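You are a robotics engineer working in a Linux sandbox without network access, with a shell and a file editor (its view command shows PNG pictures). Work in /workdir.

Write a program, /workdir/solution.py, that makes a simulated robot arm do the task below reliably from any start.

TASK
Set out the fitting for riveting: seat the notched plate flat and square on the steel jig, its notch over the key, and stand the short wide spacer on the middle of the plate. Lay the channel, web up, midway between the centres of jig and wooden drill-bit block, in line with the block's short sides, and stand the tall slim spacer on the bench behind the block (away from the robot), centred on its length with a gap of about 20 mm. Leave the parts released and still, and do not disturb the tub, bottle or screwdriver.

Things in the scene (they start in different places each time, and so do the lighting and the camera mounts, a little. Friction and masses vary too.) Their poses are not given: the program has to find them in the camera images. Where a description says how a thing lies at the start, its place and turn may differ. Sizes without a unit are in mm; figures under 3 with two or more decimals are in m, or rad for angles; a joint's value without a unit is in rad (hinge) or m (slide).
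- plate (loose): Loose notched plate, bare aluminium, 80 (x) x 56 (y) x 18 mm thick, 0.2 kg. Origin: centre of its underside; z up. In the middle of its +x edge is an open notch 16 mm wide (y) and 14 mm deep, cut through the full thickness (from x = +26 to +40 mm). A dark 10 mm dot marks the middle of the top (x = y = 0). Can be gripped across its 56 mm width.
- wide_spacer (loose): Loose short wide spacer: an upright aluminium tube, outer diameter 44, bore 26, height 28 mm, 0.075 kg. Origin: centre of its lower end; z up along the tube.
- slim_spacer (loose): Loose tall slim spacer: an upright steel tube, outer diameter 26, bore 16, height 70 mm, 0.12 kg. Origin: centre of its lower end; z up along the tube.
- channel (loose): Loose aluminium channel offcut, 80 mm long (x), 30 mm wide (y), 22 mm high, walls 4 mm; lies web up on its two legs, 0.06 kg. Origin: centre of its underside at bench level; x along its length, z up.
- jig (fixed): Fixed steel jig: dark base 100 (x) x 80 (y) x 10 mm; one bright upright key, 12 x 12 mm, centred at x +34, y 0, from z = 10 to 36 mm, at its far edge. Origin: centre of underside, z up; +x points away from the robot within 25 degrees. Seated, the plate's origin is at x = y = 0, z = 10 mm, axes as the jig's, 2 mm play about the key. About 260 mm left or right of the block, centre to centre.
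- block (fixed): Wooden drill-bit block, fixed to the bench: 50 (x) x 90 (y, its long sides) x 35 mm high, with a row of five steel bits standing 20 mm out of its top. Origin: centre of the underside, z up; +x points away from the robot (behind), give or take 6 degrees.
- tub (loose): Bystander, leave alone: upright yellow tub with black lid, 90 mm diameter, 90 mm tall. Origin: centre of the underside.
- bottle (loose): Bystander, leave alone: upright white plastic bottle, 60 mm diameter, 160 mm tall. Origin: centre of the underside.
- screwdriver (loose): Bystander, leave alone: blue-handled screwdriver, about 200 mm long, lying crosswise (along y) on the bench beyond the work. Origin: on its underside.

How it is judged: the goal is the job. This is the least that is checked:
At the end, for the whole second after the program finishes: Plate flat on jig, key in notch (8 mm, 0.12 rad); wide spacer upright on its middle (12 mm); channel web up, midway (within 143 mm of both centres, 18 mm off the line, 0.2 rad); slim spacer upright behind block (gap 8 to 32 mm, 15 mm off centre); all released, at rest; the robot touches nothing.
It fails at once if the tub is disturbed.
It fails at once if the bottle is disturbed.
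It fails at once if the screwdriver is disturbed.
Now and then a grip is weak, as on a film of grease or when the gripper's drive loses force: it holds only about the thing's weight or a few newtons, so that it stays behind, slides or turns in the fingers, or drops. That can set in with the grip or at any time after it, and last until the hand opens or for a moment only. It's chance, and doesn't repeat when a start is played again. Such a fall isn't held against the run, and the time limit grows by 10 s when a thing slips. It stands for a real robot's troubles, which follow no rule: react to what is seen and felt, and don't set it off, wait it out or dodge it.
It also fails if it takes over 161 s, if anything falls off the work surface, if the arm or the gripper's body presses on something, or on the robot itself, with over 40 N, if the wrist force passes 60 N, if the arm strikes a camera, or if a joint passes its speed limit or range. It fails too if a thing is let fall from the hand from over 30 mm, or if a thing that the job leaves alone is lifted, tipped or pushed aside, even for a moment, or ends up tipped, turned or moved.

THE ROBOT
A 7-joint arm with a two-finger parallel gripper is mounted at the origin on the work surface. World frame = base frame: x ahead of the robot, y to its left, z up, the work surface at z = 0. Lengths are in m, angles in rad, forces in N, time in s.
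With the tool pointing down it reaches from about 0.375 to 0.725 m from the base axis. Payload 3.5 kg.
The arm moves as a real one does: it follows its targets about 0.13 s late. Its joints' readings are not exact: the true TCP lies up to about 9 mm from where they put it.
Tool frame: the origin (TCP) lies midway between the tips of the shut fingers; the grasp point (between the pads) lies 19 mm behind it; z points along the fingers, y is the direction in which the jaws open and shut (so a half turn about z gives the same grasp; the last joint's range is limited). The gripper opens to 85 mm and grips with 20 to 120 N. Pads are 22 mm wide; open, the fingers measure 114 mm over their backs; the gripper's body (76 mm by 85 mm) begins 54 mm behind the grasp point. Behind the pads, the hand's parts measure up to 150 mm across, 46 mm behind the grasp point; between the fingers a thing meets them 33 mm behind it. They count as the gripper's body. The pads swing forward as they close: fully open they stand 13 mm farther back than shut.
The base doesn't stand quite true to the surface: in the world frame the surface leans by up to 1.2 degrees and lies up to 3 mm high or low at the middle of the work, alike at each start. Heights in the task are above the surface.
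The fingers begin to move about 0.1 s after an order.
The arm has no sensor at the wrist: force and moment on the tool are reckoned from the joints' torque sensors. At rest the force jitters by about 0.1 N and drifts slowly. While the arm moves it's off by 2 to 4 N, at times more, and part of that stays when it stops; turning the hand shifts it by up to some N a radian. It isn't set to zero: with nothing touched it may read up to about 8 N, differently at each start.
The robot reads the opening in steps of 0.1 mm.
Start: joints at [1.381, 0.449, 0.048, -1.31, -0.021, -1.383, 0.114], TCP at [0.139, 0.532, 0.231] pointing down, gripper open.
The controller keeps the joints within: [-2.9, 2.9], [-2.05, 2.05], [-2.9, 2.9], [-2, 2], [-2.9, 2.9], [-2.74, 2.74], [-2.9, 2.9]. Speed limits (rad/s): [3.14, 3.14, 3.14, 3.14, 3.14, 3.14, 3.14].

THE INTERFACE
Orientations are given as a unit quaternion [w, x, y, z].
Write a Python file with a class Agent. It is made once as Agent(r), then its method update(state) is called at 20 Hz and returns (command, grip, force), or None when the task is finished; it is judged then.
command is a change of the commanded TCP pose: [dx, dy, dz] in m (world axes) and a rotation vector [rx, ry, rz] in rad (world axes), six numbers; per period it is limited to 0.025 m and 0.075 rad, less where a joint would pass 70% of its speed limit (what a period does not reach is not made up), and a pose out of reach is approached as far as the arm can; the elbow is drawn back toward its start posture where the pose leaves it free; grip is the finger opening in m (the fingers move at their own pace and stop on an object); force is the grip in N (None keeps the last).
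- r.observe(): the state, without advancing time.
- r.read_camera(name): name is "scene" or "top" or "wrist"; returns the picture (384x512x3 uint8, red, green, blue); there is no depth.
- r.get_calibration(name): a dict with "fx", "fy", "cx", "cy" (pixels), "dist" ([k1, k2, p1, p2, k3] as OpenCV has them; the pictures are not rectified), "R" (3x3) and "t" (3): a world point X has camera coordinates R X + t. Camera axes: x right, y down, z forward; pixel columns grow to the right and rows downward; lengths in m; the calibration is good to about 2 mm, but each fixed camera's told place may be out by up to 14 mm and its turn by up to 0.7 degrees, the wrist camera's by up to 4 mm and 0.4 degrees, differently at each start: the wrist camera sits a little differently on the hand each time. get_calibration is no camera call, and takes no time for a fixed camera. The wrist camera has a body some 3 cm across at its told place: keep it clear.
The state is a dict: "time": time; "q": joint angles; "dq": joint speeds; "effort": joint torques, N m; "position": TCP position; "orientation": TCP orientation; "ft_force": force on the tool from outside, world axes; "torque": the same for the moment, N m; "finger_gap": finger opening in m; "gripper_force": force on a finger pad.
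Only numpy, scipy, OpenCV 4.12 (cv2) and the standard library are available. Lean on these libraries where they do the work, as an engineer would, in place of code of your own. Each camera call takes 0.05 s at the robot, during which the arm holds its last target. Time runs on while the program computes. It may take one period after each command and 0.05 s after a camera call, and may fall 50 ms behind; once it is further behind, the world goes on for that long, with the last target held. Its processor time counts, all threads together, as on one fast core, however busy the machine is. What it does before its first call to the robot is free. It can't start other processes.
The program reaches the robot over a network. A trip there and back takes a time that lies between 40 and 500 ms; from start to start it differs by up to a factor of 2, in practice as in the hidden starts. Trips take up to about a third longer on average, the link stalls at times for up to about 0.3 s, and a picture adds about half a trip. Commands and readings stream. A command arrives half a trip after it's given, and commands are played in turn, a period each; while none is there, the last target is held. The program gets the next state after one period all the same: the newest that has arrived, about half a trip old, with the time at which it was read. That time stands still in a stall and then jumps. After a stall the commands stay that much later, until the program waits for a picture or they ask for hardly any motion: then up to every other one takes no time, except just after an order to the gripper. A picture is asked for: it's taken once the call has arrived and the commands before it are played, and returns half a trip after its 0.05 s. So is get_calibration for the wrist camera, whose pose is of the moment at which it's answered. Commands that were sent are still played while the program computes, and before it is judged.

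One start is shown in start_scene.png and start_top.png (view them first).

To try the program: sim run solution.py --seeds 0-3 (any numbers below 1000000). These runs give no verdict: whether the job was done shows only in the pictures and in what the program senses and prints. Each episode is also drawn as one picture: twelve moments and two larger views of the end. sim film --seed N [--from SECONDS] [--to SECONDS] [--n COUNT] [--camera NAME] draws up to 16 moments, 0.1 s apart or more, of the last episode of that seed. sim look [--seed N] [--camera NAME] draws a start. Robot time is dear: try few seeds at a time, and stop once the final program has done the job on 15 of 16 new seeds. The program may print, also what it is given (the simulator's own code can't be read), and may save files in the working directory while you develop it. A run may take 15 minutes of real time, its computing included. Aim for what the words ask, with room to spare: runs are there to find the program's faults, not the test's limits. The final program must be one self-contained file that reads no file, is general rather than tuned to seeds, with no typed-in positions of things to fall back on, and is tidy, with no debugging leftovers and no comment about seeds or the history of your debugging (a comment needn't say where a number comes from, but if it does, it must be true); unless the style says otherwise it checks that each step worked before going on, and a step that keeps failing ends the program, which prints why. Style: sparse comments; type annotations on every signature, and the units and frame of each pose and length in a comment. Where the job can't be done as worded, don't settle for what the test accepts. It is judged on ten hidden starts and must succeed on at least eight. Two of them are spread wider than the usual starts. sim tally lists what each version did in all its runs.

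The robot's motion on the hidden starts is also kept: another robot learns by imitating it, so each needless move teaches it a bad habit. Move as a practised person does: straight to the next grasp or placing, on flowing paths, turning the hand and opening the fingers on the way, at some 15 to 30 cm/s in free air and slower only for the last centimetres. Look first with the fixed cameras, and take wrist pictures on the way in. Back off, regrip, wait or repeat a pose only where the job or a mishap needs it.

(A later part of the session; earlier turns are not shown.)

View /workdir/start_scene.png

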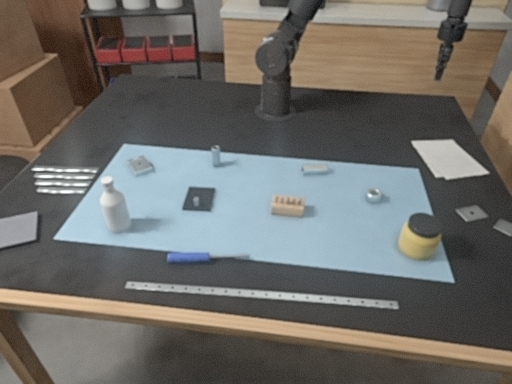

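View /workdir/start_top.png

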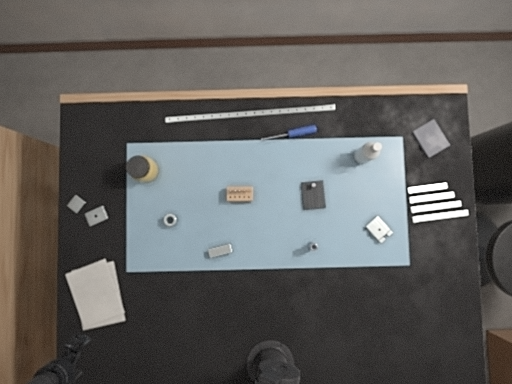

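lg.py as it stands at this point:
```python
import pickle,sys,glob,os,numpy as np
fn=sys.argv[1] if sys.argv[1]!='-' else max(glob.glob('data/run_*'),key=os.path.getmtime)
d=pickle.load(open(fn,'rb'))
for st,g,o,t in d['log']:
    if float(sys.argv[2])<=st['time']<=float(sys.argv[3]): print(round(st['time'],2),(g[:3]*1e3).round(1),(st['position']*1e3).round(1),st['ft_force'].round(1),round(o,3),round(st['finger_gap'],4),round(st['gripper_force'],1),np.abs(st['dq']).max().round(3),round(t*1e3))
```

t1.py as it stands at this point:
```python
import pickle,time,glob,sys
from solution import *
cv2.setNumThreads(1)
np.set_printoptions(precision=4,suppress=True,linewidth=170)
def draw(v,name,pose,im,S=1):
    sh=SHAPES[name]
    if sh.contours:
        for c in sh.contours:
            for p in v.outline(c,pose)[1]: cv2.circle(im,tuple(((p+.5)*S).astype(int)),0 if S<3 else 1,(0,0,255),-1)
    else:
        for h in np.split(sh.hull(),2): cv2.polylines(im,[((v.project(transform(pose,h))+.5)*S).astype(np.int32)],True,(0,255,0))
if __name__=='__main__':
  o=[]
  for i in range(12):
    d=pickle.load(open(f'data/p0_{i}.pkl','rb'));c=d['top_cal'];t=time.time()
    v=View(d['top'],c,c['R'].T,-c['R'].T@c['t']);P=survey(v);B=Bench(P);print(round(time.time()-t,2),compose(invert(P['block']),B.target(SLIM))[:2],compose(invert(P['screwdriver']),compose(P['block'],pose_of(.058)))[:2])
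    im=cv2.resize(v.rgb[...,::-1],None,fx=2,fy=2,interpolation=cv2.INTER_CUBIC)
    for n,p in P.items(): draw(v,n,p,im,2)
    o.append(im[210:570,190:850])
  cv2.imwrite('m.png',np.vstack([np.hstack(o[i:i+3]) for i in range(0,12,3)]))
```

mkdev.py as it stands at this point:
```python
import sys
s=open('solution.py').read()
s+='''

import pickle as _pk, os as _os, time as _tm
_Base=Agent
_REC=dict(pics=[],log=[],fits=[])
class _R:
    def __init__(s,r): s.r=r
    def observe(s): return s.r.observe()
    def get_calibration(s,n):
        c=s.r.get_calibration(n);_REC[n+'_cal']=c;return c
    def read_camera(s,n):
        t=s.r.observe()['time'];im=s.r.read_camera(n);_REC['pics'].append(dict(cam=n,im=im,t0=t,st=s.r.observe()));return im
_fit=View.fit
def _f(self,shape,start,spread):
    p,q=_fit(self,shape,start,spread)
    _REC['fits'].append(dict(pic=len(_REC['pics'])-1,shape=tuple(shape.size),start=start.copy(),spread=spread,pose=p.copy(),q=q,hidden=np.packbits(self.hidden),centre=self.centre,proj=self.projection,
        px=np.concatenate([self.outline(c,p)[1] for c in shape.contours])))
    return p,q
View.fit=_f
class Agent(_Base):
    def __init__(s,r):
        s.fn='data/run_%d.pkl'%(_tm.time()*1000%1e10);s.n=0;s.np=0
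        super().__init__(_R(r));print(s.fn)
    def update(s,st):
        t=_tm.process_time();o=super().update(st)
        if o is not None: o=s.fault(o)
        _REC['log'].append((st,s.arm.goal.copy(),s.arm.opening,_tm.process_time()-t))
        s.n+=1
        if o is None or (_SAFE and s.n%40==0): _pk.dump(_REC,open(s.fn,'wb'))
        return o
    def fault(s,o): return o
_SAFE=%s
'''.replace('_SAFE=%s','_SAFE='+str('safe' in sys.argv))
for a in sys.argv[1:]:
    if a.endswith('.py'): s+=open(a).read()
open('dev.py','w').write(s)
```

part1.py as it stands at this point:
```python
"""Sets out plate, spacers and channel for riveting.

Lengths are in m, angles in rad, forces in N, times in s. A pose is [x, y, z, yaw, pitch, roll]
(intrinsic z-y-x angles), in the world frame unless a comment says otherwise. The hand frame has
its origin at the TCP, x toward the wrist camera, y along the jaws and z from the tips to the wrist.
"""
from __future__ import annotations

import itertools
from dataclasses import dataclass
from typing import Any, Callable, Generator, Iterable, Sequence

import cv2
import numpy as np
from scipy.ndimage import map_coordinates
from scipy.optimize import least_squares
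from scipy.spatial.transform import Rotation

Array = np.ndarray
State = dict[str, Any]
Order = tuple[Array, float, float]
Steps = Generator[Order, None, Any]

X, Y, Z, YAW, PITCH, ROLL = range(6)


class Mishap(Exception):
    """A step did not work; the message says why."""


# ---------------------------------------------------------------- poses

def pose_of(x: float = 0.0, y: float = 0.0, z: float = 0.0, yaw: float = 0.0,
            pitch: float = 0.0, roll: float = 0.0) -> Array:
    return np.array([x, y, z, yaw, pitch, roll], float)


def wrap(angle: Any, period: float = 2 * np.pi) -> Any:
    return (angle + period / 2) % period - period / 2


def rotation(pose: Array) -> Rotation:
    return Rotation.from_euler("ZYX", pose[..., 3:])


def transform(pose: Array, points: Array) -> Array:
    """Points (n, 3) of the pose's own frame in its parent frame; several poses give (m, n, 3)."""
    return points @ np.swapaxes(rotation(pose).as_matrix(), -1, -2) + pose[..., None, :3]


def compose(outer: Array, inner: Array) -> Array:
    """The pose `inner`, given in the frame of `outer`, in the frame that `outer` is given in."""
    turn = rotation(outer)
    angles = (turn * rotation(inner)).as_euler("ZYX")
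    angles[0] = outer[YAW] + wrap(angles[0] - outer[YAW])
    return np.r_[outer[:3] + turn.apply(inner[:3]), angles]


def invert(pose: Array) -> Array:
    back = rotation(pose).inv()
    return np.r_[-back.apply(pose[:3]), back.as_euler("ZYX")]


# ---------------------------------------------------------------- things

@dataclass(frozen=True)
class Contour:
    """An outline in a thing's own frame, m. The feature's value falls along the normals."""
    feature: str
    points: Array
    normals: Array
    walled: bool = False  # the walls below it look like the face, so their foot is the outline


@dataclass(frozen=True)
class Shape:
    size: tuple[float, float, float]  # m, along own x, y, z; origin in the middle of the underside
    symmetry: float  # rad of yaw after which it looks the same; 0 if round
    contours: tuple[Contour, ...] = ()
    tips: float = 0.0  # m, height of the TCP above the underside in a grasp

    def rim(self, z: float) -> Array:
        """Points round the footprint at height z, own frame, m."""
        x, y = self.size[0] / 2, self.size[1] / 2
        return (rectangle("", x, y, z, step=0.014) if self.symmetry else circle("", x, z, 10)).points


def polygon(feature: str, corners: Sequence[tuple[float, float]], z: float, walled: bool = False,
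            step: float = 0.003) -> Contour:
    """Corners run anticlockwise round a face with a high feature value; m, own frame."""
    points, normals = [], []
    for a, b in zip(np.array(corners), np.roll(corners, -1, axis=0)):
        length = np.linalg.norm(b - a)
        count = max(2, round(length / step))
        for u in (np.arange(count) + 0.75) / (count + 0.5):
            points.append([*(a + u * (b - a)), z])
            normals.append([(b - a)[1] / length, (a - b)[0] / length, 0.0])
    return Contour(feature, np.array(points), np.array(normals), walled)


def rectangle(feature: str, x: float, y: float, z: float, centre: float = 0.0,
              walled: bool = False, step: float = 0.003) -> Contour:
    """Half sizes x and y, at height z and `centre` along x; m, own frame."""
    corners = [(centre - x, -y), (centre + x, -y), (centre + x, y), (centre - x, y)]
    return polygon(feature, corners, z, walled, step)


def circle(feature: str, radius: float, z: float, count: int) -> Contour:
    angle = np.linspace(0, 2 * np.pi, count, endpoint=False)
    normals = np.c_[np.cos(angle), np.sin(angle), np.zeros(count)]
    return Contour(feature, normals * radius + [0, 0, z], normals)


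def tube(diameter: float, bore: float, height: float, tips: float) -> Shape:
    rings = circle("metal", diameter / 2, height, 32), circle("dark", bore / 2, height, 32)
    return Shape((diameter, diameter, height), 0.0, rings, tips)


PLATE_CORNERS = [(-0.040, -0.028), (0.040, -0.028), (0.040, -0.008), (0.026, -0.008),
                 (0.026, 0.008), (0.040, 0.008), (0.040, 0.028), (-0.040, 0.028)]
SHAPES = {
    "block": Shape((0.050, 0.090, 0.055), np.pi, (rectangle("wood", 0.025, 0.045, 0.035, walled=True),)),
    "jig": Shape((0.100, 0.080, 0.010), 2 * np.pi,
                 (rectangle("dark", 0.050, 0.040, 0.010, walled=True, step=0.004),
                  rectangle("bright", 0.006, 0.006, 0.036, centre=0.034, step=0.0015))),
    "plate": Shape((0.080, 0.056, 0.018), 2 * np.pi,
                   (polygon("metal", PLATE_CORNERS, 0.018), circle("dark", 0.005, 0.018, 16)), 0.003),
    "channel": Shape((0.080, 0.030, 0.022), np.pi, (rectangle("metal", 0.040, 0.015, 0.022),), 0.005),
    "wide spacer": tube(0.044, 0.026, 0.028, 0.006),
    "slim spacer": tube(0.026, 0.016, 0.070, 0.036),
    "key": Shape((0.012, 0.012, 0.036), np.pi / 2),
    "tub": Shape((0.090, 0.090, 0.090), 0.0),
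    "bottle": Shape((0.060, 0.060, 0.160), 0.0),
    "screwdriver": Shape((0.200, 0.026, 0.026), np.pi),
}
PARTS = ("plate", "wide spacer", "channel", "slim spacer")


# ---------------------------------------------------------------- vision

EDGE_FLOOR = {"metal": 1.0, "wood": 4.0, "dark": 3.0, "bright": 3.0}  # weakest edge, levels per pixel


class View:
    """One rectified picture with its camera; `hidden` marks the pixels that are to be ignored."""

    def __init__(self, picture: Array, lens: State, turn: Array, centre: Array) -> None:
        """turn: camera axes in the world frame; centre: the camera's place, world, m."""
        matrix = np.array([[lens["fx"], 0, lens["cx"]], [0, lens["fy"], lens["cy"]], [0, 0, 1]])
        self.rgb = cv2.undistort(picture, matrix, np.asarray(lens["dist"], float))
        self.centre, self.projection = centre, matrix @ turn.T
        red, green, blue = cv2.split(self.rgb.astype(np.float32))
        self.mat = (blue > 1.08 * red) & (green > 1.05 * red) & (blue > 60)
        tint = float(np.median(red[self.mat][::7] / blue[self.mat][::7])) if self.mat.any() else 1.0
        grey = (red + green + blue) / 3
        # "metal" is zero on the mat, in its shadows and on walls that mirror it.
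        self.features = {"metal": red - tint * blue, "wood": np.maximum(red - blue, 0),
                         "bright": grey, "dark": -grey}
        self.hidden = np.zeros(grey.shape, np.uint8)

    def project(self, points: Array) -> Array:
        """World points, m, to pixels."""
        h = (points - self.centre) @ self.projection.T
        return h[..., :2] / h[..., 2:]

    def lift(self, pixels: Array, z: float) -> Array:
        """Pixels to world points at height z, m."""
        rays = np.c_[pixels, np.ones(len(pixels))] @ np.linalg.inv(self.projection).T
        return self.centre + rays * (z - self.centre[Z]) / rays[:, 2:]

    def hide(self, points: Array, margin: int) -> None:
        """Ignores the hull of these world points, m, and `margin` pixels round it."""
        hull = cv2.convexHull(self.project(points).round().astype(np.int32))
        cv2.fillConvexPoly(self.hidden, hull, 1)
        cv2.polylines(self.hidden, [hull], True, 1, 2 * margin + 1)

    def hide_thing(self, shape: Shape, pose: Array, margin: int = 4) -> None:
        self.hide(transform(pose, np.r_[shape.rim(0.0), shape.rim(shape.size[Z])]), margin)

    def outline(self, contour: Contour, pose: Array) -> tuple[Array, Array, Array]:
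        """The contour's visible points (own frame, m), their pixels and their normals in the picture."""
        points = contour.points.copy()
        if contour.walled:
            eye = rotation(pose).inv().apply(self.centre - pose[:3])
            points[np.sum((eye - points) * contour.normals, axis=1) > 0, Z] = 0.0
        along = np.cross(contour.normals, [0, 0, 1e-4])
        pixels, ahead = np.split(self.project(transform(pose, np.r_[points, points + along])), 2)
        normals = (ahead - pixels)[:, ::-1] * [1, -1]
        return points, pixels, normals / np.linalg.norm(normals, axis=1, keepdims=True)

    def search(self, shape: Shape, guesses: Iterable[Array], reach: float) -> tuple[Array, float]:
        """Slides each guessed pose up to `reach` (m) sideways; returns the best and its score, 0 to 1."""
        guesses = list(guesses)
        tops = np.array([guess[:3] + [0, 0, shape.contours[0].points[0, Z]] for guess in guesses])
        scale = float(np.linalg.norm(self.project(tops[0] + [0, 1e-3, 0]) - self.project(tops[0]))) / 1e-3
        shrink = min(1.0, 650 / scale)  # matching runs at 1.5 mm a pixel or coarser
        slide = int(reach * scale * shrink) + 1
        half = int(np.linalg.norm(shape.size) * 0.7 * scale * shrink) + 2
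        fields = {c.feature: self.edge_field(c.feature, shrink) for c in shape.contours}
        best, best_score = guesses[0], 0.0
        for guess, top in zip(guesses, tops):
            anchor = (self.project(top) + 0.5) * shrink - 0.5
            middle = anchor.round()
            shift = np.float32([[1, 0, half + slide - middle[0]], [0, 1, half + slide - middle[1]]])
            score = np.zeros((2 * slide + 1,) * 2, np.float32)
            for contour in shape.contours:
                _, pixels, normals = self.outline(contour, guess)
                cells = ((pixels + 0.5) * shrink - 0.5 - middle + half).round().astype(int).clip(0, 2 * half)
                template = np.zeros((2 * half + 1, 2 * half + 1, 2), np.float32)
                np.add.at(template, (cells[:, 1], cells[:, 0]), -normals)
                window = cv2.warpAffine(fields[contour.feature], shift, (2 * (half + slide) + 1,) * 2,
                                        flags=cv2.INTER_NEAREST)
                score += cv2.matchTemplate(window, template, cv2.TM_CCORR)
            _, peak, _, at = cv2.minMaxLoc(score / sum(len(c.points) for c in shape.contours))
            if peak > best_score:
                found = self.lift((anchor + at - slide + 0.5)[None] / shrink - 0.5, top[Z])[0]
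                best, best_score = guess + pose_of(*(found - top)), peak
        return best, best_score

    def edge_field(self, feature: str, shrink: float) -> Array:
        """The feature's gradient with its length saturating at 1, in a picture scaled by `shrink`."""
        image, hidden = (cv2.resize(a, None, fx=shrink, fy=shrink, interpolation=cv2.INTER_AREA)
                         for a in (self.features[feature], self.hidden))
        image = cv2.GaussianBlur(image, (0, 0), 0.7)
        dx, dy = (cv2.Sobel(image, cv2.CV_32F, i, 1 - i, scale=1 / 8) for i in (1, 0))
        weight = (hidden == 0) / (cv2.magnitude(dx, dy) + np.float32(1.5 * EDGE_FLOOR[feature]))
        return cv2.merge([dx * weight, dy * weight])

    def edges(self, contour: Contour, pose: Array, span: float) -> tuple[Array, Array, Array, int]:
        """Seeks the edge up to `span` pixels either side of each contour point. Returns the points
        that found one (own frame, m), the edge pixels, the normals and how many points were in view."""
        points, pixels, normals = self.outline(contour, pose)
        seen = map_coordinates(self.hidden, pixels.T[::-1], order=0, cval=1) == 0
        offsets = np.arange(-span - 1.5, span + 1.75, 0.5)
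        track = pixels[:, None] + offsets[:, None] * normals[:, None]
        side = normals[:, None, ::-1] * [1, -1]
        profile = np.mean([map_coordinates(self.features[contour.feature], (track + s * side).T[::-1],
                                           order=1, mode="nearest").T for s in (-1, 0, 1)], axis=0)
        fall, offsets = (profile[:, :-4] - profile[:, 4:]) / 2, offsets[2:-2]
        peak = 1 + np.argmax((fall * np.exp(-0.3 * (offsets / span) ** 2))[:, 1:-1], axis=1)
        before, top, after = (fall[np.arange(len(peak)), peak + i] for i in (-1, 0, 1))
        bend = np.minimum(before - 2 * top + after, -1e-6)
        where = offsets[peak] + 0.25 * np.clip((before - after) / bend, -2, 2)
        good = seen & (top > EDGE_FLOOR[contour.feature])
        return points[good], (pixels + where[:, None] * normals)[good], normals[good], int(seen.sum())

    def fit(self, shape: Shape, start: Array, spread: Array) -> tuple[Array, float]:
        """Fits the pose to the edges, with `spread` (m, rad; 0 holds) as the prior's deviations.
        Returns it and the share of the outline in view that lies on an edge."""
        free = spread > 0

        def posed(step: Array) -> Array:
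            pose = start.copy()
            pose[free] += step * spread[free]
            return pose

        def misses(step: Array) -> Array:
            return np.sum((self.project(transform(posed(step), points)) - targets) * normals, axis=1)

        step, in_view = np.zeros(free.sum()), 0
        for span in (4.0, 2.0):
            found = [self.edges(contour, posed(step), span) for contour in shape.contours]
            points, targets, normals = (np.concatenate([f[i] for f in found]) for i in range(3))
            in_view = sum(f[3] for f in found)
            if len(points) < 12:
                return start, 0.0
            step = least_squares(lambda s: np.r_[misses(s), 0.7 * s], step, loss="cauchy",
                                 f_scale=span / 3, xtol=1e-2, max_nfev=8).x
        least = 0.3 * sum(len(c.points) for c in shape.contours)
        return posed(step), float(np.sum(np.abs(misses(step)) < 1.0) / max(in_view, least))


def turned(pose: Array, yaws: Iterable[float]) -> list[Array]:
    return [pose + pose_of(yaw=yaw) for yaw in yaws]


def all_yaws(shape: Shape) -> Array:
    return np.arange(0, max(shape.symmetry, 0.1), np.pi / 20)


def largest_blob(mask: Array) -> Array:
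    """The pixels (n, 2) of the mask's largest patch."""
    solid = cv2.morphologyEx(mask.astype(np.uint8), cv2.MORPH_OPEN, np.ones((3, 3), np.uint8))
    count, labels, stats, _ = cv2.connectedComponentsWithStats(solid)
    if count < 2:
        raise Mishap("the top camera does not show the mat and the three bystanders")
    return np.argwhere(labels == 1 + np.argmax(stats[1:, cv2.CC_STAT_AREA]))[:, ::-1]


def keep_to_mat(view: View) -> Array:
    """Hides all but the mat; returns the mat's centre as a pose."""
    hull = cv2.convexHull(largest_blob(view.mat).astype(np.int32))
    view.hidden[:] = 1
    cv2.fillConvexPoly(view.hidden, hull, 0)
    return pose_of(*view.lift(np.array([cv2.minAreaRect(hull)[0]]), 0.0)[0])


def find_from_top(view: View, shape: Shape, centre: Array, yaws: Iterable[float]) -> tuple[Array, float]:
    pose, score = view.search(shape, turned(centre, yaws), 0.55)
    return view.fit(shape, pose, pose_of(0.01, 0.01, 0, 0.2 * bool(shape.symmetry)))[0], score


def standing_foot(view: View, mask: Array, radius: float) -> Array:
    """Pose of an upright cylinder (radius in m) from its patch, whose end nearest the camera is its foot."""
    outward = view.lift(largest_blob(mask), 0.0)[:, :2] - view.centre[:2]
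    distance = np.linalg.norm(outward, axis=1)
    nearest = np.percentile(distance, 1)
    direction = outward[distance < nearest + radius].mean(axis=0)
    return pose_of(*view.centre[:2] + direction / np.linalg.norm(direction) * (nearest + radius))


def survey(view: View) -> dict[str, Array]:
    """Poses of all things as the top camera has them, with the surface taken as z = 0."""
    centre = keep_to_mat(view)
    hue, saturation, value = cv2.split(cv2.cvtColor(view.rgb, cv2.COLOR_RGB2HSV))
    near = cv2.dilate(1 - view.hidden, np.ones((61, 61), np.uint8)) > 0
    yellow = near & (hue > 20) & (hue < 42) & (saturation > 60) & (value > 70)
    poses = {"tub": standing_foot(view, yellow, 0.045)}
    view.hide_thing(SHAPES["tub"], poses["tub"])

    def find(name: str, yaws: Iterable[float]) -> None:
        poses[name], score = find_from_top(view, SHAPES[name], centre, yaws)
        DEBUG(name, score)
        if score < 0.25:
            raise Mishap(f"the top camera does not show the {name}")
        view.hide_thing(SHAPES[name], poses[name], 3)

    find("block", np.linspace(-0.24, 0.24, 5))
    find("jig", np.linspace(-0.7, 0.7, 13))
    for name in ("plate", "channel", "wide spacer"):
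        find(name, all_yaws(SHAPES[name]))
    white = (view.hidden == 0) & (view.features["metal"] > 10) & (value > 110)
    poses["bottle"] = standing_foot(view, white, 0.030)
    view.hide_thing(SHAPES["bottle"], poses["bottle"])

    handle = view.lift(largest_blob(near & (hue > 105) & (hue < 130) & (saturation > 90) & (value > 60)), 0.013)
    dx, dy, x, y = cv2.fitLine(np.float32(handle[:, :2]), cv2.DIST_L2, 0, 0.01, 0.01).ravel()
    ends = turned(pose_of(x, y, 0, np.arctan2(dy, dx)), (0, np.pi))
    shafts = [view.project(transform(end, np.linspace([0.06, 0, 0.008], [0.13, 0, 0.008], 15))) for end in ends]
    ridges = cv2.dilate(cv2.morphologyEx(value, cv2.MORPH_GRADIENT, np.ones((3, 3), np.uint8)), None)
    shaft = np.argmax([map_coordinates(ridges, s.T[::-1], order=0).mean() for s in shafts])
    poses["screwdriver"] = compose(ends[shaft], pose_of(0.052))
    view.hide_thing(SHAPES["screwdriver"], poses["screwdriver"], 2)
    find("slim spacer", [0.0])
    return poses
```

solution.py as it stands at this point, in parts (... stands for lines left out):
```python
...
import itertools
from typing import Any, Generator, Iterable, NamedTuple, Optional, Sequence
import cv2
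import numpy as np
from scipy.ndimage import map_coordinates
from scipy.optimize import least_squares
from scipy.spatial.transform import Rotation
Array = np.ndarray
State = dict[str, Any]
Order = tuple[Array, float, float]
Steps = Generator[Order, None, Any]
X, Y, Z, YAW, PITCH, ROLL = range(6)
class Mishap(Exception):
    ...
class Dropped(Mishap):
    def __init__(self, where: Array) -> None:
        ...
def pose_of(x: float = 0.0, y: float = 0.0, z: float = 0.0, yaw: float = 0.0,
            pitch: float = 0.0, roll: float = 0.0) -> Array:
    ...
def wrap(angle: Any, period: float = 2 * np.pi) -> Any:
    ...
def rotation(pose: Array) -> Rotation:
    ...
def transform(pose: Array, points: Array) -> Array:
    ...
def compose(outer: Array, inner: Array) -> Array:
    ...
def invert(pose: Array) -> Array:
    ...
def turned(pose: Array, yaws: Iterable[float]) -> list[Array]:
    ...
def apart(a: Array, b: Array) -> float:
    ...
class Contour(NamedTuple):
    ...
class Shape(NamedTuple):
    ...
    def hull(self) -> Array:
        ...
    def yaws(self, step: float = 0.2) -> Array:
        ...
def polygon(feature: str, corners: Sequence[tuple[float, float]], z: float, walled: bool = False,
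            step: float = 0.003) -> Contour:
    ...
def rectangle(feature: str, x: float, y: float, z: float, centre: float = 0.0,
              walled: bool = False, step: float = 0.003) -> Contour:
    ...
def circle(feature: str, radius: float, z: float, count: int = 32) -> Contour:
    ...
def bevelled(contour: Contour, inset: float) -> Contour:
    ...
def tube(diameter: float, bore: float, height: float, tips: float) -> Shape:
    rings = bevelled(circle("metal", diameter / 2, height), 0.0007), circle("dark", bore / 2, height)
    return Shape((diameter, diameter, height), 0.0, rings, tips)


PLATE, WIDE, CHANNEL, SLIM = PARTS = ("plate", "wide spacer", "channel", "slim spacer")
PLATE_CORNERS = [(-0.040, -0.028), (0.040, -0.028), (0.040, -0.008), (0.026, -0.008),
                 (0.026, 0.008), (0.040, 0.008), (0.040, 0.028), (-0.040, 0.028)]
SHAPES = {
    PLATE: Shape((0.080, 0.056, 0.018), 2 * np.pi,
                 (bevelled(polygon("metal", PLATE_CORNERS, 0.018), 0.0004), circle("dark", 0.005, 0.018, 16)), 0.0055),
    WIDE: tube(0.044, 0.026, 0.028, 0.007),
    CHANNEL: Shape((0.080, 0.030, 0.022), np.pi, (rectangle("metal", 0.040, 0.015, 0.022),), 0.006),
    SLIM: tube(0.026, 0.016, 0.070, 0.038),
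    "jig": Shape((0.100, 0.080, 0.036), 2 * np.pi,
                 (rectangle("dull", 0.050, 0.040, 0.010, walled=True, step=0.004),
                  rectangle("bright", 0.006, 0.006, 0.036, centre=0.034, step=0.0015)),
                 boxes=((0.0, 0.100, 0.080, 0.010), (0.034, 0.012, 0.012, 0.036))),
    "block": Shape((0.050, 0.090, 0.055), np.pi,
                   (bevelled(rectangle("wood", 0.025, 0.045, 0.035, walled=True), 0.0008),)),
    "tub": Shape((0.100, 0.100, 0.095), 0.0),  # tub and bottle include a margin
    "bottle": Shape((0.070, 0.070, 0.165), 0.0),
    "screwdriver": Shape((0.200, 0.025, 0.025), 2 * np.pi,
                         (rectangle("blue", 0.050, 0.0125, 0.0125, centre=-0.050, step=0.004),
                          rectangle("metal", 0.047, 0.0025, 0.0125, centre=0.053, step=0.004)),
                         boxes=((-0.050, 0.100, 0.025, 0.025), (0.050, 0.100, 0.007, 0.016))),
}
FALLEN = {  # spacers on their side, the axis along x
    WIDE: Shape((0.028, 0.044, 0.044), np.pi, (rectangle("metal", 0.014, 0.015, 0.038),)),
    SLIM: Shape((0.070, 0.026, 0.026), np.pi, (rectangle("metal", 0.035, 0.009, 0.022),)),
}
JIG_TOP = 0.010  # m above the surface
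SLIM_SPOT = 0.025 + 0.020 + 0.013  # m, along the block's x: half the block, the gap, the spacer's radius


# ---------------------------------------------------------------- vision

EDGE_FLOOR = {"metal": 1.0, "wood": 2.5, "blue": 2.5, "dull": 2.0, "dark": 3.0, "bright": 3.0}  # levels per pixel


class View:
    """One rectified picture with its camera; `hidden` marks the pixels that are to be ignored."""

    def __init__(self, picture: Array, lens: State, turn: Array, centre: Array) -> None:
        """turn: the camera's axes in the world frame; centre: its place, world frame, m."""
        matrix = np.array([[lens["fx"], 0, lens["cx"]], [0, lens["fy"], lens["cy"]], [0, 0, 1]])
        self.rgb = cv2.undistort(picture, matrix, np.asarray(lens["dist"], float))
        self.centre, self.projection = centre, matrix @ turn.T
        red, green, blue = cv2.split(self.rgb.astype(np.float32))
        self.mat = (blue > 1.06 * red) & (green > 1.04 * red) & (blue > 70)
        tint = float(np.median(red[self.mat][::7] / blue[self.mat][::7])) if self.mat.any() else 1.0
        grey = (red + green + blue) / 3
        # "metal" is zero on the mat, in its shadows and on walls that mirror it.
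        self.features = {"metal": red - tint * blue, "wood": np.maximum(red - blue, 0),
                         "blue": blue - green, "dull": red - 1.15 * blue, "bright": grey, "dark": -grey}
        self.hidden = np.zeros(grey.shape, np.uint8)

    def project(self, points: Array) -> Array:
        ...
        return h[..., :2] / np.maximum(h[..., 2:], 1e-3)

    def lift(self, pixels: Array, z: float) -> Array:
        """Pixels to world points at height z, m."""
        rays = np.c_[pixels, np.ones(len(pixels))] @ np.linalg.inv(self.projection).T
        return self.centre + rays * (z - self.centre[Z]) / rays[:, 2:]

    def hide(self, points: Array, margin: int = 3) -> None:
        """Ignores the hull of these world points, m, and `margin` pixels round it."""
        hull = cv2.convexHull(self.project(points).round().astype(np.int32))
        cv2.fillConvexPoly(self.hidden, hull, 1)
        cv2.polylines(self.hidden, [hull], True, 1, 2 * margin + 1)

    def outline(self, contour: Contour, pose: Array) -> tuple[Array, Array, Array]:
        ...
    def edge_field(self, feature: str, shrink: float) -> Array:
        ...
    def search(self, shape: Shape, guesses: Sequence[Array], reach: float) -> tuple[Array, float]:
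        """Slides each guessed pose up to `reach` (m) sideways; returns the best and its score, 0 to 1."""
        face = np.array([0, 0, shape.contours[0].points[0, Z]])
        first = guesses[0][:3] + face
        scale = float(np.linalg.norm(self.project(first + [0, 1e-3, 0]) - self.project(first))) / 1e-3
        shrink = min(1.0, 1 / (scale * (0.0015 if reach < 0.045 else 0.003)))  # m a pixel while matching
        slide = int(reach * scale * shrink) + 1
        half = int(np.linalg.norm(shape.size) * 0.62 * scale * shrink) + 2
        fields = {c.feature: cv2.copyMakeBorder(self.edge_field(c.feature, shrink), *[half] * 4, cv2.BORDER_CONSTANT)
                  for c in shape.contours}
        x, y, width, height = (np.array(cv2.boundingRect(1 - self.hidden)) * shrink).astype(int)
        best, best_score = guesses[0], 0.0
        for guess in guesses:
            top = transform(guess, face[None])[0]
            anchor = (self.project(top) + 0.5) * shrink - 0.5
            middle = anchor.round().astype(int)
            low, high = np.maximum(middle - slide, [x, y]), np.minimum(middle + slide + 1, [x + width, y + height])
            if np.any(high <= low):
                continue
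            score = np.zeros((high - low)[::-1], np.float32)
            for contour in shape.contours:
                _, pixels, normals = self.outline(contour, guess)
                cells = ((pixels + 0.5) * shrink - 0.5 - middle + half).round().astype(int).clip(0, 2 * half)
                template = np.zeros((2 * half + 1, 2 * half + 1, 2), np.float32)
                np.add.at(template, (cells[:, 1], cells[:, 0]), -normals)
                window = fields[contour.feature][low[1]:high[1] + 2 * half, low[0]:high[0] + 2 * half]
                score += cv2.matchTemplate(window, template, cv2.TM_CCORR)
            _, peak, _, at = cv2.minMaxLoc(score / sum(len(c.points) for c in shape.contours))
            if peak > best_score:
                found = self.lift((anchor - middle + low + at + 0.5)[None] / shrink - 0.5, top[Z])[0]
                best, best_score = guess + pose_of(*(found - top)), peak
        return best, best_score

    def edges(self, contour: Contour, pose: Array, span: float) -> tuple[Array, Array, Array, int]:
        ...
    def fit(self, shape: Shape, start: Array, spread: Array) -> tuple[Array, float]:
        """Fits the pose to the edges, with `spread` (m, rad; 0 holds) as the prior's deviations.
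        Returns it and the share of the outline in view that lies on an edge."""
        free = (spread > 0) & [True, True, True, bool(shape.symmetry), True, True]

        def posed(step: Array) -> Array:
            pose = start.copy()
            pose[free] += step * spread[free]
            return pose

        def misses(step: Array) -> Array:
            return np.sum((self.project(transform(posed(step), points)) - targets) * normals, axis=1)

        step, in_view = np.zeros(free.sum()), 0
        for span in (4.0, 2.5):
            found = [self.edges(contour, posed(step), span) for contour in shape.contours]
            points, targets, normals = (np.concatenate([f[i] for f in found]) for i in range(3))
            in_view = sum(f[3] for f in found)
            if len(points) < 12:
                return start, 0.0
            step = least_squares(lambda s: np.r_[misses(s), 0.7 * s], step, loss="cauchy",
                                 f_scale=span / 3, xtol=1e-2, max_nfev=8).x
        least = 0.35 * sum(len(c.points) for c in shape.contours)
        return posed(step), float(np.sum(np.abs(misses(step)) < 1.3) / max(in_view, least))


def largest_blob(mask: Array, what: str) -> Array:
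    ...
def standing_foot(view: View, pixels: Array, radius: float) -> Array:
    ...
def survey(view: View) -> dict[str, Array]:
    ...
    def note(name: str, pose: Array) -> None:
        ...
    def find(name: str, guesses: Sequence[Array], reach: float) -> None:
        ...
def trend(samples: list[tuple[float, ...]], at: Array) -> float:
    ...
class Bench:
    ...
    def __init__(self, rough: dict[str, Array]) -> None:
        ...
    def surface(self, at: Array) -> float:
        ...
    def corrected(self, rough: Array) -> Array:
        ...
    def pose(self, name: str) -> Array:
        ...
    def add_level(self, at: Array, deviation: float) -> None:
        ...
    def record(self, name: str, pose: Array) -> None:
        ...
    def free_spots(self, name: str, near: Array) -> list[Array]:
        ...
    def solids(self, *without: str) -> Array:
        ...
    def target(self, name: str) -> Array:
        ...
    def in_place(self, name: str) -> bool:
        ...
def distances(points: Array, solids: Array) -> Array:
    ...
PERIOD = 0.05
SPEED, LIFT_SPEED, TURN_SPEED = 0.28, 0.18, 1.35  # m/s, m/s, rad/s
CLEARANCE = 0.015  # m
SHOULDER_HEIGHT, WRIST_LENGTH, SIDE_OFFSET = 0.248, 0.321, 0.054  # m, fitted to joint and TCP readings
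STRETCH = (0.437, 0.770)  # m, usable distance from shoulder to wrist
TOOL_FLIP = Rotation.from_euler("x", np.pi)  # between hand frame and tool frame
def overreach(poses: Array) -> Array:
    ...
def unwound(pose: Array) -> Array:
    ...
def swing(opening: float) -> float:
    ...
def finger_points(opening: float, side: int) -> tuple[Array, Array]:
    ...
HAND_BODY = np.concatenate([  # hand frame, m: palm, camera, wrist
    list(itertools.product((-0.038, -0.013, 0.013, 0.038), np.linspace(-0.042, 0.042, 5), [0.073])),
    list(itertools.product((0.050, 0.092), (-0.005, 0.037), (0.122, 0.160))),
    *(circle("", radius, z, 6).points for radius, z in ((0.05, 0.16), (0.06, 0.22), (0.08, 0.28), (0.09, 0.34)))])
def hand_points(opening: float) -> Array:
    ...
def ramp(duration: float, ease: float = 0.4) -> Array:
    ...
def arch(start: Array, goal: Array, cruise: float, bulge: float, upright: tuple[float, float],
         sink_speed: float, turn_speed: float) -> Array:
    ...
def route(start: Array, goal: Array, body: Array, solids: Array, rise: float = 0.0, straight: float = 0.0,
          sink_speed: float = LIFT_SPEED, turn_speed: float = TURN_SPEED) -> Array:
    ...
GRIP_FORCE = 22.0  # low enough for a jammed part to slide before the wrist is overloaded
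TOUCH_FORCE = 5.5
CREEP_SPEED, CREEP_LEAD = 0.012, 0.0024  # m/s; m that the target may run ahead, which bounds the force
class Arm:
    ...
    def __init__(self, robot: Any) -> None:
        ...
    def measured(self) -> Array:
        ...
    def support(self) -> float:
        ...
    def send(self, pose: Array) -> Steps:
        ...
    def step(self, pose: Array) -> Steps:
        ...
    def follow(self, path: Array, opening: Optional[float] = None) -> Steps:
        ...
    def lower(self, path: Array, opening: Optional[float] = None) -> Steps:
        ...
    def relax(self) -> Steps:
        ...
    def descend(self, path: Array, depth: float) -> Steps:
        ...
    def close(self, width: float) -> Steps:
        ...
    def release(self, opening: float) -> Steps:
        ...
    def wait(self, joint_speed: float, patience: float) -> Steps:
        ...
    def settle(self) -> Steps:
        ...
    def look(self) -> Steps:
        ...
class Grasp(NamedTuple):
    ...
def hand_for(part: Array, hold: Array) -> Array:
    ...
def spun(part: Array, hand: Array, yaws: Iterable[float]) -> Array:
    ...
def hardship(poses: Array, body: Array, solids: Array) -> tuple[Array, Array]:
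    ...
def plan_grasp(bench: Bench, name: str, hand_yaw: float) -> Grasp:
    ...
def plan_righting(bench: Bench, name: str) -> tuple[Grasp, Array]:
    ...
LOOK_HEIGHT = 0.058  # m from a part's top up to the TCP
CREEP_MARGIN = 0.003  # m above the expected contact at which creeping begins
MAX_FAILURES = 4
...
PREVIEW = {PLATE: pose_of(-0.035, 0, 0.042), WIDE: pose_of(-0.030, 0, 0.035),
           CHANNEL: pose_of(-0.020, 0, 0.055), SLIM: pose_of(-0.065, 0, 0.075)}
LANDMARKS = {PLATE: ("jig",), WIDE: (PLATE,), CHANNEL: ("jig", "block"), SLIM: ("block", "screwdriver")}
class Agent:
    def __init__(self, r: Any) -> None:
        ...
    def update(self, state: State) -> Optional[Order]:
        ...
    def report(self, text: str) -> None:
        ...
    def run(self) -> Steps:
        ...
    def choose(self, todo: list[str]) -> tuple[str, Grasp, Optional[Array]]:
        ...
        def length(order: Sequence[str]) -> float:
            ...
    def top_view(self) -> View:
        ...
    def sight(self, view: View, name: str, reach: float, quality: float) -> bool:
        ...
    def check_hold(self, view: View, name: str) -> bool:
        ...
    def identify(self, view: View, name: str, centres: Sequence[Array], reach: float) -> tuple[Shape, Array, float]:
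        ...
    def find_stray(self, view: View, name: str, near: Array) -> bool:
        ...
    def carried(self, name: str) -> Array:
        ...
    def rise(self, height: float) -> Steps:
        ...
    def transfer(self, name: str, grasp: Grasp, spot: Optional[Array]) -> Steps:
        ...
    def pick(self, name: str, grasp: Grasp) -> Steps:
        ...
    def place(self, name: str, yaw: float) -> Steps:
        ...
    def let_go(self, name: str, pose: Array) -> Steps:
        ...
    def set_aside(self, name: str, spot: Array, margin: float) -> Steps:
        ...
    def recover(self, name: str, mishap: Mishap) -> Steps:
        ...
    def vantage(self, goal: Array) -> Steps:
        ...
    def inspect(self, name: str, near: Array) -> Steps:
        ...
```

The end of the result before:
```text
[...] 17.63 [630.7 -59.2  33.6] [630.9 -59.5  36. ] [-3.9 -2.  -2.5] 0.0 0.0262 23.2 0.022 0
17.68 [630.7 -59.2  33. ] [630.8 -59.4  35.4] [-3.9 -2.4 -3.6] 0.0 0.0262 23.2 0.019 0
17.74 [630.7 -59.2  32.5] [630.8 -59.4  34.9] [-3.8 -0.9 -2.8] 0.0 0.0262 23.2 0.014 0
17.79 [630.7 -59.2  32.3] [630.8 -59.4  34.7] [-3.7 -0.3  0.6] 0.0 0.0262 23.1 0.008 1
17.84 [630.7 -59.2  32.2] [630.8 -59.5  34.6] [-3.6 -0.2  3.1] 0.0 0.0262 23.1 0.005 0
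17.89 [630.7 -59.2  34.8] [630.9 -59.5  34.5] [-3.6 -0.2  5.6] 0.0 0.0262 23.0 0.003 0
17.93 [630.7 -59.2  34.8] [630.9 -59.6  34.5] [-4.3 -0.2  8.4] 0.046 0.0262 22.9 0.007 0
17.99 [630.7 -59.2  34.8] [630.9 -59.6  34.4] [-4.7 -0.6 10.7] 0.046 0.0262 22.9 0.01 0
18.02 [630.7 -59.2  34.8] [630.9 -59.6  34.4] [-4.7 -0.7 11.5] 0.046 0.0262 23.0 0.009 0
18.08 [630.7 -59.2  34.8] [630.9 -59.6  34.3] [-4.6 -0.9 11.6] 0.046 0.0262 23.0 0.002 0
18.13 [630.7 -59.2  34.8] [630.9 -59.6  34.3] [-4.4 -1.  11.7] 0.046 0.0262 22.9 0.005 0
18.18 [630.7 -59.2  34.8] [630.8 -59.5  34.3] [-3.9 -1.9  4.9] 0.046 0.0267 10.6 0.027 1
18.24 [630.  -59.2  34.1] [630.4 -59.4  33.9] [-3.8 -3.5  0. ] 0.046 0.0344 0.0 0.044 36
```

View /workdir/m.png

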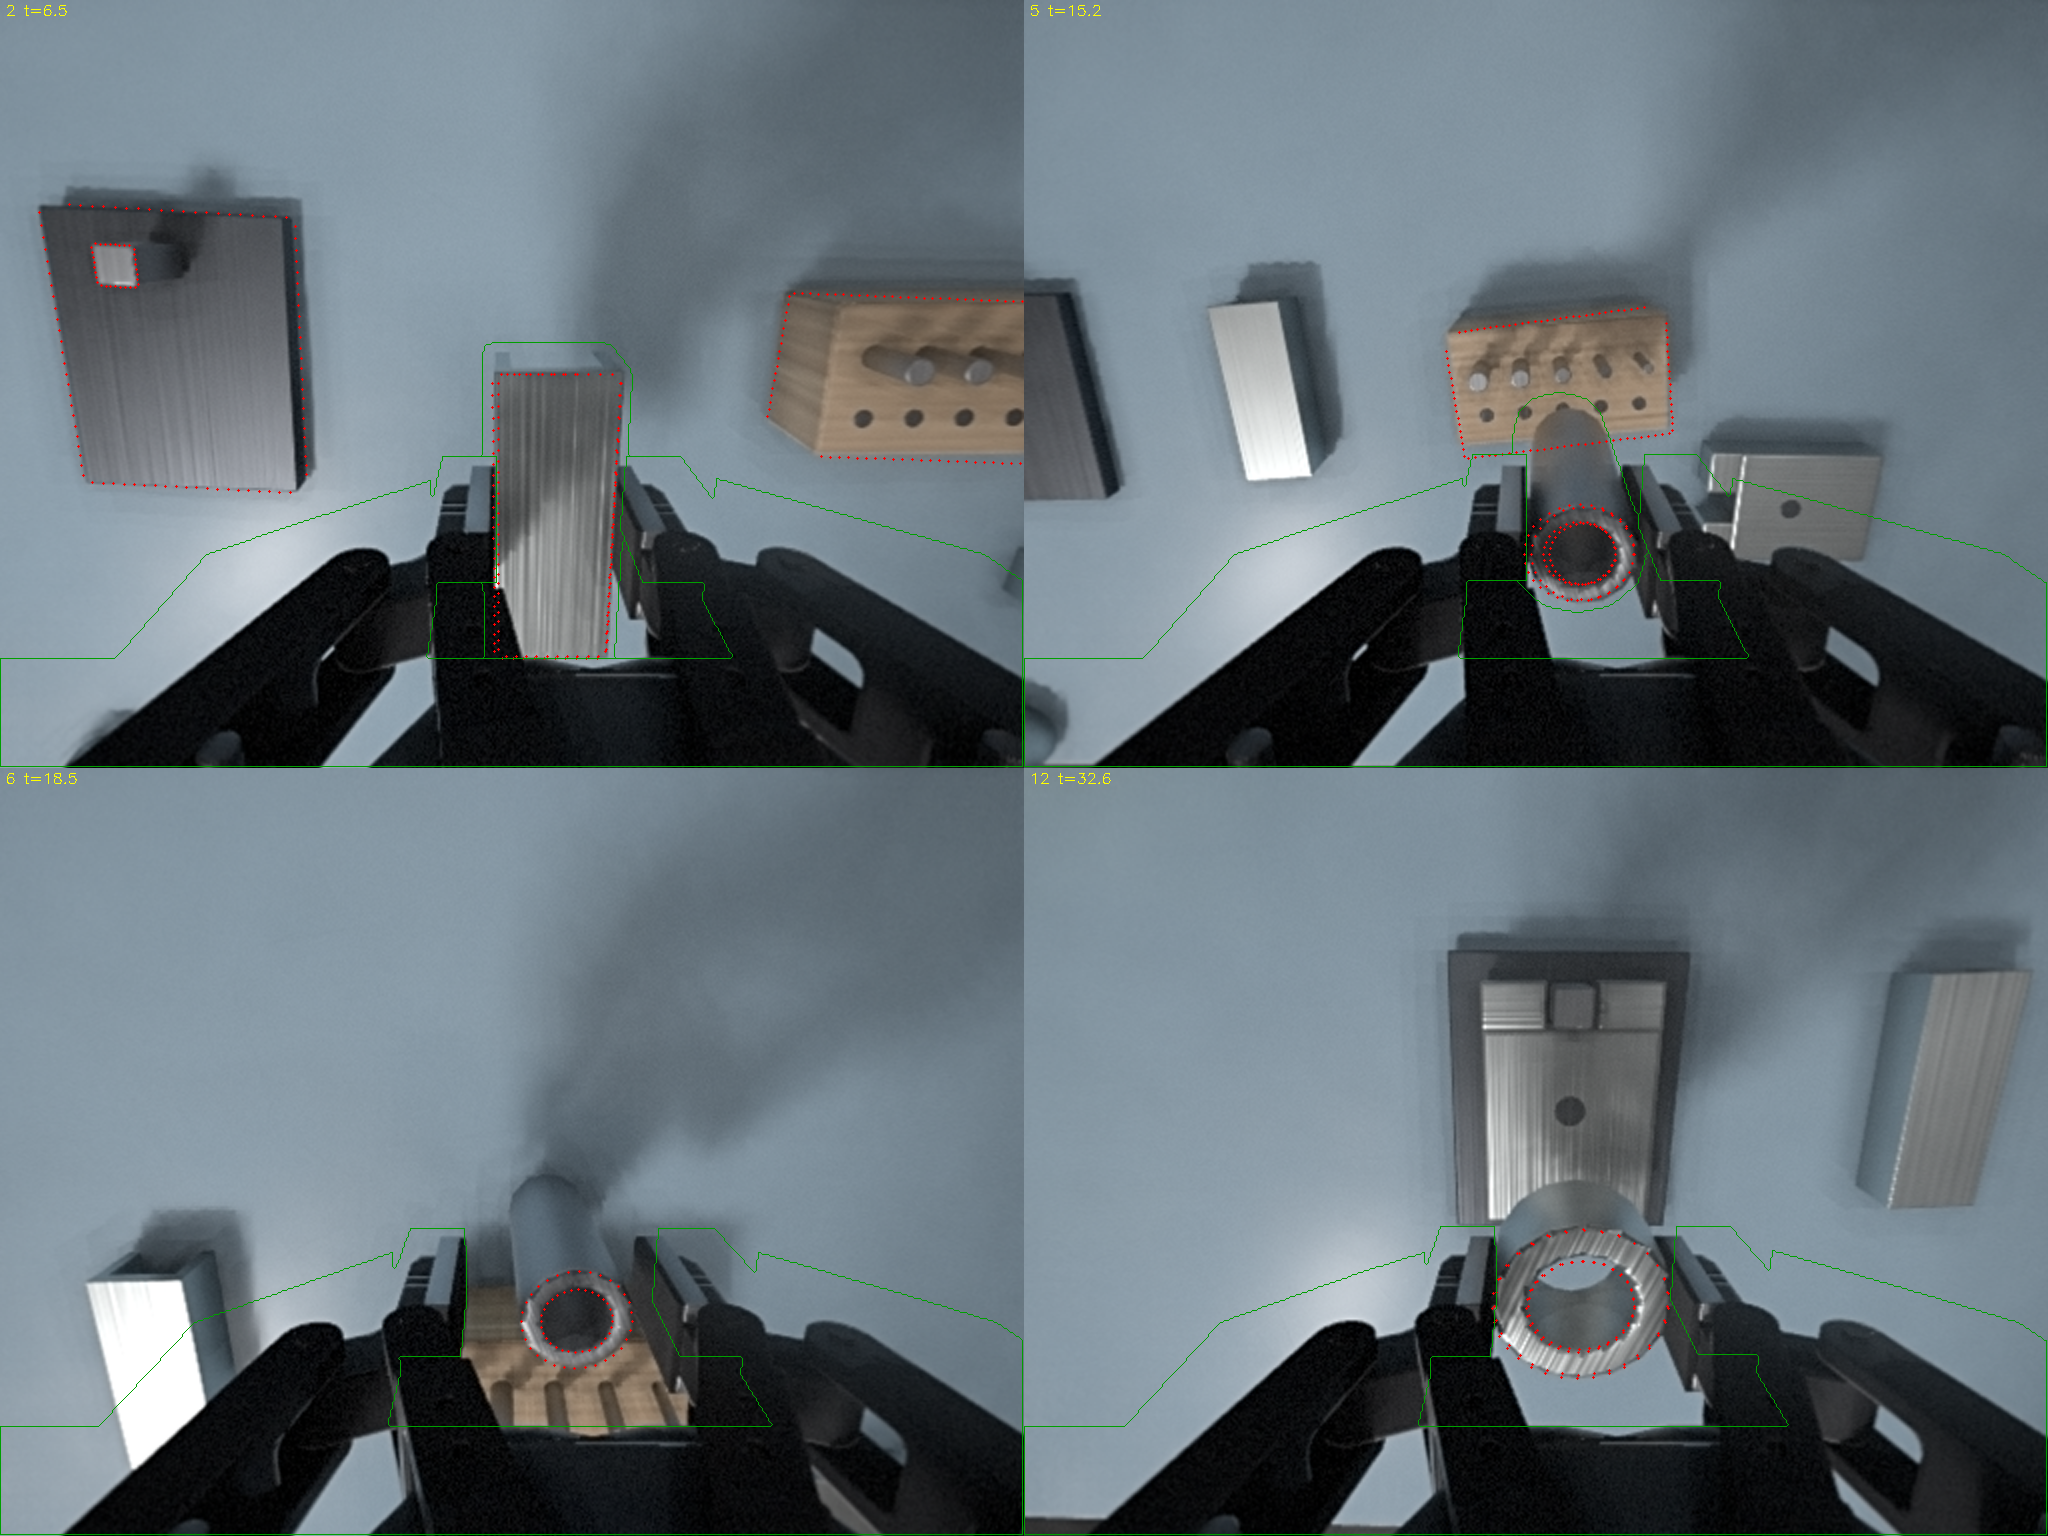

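```bash
cd /workdir; python3 lg.py - 25.0 27.5 | cut -c1-70 | head -34; cat > ed.py <<'E'
s=open('solution.py').read()
def rep(a,b):
    global s
    assert s.count(a)==1,(s.count(a),a)
    s=s.replace(a,b)
def save(): open('solution.py','w').write(s)
E
python3 - <<'E'
exec(open('ed.py').read())
rep('''        self.features = {"metal": red - tint * blue, "wood": np.maximum(red - blue, 0),
                         "blue": blue - green, "dull": red - 1.15 * blue, "bright": grey, "dark": -grey}''',
'''        metal = red - tint * blue
        self.features = {"metal": metal, "hollow": -metal - 0.1 * grey, "dull": red - 1.15 * blue, "blue": blue - green,
                         "wood": 250 * np.maximum(red - blue, 0) / (red + blue + 20), "bright": grey, "dark": -grey}''')
rep('"metal": 1.0, "wood"','"metal": 1.0, "hollow": 1.2, "wood"')
rep('circle("dark", bore / 2, height)','circle("hollow", bore / 2, height)')
rep('''(bevelled(rectangle("wood", 0.025, 0.045, 0.035, walled=True), 0.0008),)''','''(rectangle("wood", 0.025, 0.045, 0.035, walled=True),)''')
rep('''        first = guesses[0][:3] + face
        scale = float(np.linalg.norm(self.project(first + [0, 1e-3, 0]) - self.project(first))) / 1e-3
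''','''        scale = self.scale(guesses[0][:3] + face)
''')
rep('''    def hide(self''','''    def scale(self, point: Array) -> float:
        """Pixels per m at a world point."""
        return float(np.linalg.norm(self.projection[0, :] - self.project(point)[0] * self.projection[2, :])
                     / max(self.projection[2] @ (point - self.centre), 0.05))

    def hide(self''')
rep('''        for span in (4.0, 2.5):
''','''        tolerance = max(1.3, 0.0009 * self.scale(start[:3] + [0, 0, shape.size[Z]]))  # pixels
        for span in (round(3 * tolerance), round(2 * tolerance)):
''')
rep("np.abs(misses(step)) < 1.3","np.abs(misses(step)) < tolerance")
save()
E
python3 t1.py | cut -c1-5 | xargs; python3 mkdev.py; sim run dev.py --seeds 2-4
```

```text
25.14 [520.6 196.9  47.8] [519.8 196.7  47.7] [-2.6 -2.1 -2.4] 0.0 0.0
25.2 [522.5 196.7  47.8] [519.7 196.4  47.5] [-3.6 -1.7 -1.2] 0.0 0.05
25.24 [525.8 196.4  47.8] [519.6 196.2  47.4] [-3.7 -1.3 -2. ] 0.0 0.0
25.29 [530.5 195.9  47.8] [519.5 196.   47.5] [-3.1 -1.3 -1.8] 0.0 0.0
25.35 [536.1 195.3  47.8] [519.4 196.1  47.6] [-3.4 -1.2 -2.6] 0.0 0.0
25.4 [541.6 194.8  47.7] [519.5 196.2  47.6] [-4.1 -2.1 -2.3] 0.0 0.05
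25.44 [546.3 194.3  47.1] [519.5 196.2  47.4] [-3.8 -1.2 -3.1] 0.0 0.0
25.49 [549.7 194.   45.7] [520.5 195.7  48.3] [-4.9 -3.  -3.3] 0.0 0.0
25.54 [551.6 193.8  43.3] [524.7 195.7  49.2] [-4.3 -2.4 -4.1] 0.0 0.0
25.6 [552.3 193.7  39.9] [530.4 195.3  49.5] [-4.3 -3.  -2.8] 0.0 0.05
25.65 [552.5 193.7  35.6] [535.7 194.8  49.3] [-4.  -2.1 -3.2] 0.0 0.0
25.69 [552.5 193.7  30.9] [540.1 194.2  48.9] [-2.3 -0.9 -3.1] 0.0 0.0
25.74 [552.5 193.7  26.1] [545.1 193.4  47.9] [-3.9 -3.  -2.2] 0.0 0.0
25.8 [552.5 193.7  21.4] [550.4 192.3  45.9] [-1.1 -1.1 -2.9] 0.0 0.05
25.85 [552.5 193.7  17.2] [552.  190.4  43.3] [-3.1 -4.5 -3.5] 0.0 0.0
25.89 [552.5 193.7  13.7] [552.1 190.6  40.4] [-5.9 -2.7 -3.5] 0.0 0.0
25.95 [552.5 193.7  11.3] [552.2 191.4  36.1] [-1.6 -2.3 -2.4] 0.0 0.0
25.99 [552.5 193.7   9.9] [552.8 192.1  32.6] [-3.6 -3.7 -2.2] 0.0 0.0
26.04 [552.5 193.7   9.4] [553.4 192.8  28. ] [-3.3 -3.  -2.7] 0.0 0.0
26.09 [552.5 193.7   9.3] [553.4 193.1  23.3] [-3.5 -3.2 -3.6] 0.0 0.0
26.15 [552.5 193.7   9.3] [552.9 193.2  18.3] [-5.2 -1.7 -2.5] 0.0 0.0
26.19 [552.5 193.7   9.3] [552.6 193.2  15.4] [-2.9 -2.  -4.1] 0.0 0.0
26.24 [552.5 193.7   9.3] [552.2 193.2  12.9] [-3.  -2.7 -3.4] 0.0 0.0
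26.3 [552.5 193.7   8.7] [551.9 193.1  11.1] [-2.9 -4.3 -3.1] 0.0 0.05
26.35 [552.5 193.7   8.1] [551.8 193.   10.3] [-2.7 -2.5 -3.4] 0.0 0.0
26.39 [552.5 193.7   7.6] [551.8 193.   10. ] [-3.4 -2.8 -3.4] 0.0 0.0
26.45 [552.5 193.7   7.3] [551.9 193.    9.7] [-3.9 -3.6 -3.1] 0.0 0.0
26.5 [552.5 193.7   6.9] [551.9 193.    9.3] [-3.7 -3.2 -4.3] 0.0 0.05
26.55 [552.5 193.7   6.6] [551.9 193.    9. ] [-3.3 -4.2 -3.6] 0.0 0.0
26.6 [552.5 193.7   6.3] [552.  193.1   8.7] [-3.3 -2.8 -3.1] 0.0 0.05
26.65 [552.5 193.7   5.9] [552.  193.1   8.3] [-3.5 -3.7 -1.8] 0.0 0.0
26.7 [552.5 193.7   5.6] [552.1 193.1   8. ] [-3.7 -2.8 -2. ] 0.0 0.05
26.75 [552.5 193.7   5.3] [552.1 193.1   7.7] [-4.3 -4.  -2.7] 0.0 0.0
26.79 [552.5 193.7   5. ] [552.2 193.1   7.4] [-3.7 -3.4 -2.1] 0.0 0.0
0.56 0.5 [ 0.51 0.66 0.54 0.5 [ 0.63 0.51 0.49 0.5 [ 0.53 0.52
seed 2: ran (47.08 s, 1.32 s of it while the program computed)
  peaks (forces smoothed over 0.04 s; joint_speed as a share of its limit): {'wrist_N': 21.02, 'joint_speed': 0.51}
  printed:
    data/run_9216767967.pkl
      11.2 s  channel: placed, 0.7 mm from its target 0.5 [True, True]
      17.8 s  plate: it slipped out of the fingers
      28.1 s  plate: placed, 0.6 mm from its target 5.2 [True]
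      35.4 s  wide spacer: placed, 1.4 mm from its target -0.7 [True]
      44.9 s  slim spacer: placed, 5.5 mm from its target -3.5 [True, True]
      44.9 s  all four parts are in place
seed 3: ran (41.27 s, 1.18 s of it while the program computed)
  peaks (forces smoothed over 0.04 s; joint_speed as a share of its limit): {'wrist_N': 19.24, 'joint_speed': 0.45}
  printed:
    data/run_9216767922.pkl
      12.4 s  plate: placed, 0.5 mm from its target -1.6 [True]
      20.7 s  wide spacer: placed, 0.3 mm from its target 0.1 [True]
      31.2 s  slim spacer: placed, 0.1 mm from its target -1.5 [True, False]
      39.1 s  channel: placed, 0.8 mm from its target -0.7 [True, True]
      39.1 s  all four parts are in place
seed 4: ran (52.35 s, 1.36 s of it while the program computed)
  peaks (forces smoothed over 0.04 s; joint_speed as a share of its limit): {'wrist_N': 33.97, 'joint_speed': 0.49}
  printed:
    data/run_9216767955.pkl
      11.8 s  channel: placed, 0.2 mm from its target 0.0 [True, True]
      20.9 s  plate: placed, 0.2 mm from its target 1.5 [True]
      26.7 s  slim spacer: the wrist camera cannot tell how it sits in the fingers
      41.8 s  slim spacer: placed, 1.0 mm from its target -1.2 [True, False]
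      50.2 s  wide spacer: placed, 1.4 mm from its target -1.3 [True]
      50.2 s  all four parts are in place
seed 2 drawn, picture: /workdir/pics/film_20_2.png
seed 3 drawn, picture: /workdir/pics/film_20_3.png
seed 4 drawn, picture: /workdir/pics/film_20_4.png
3 run
```

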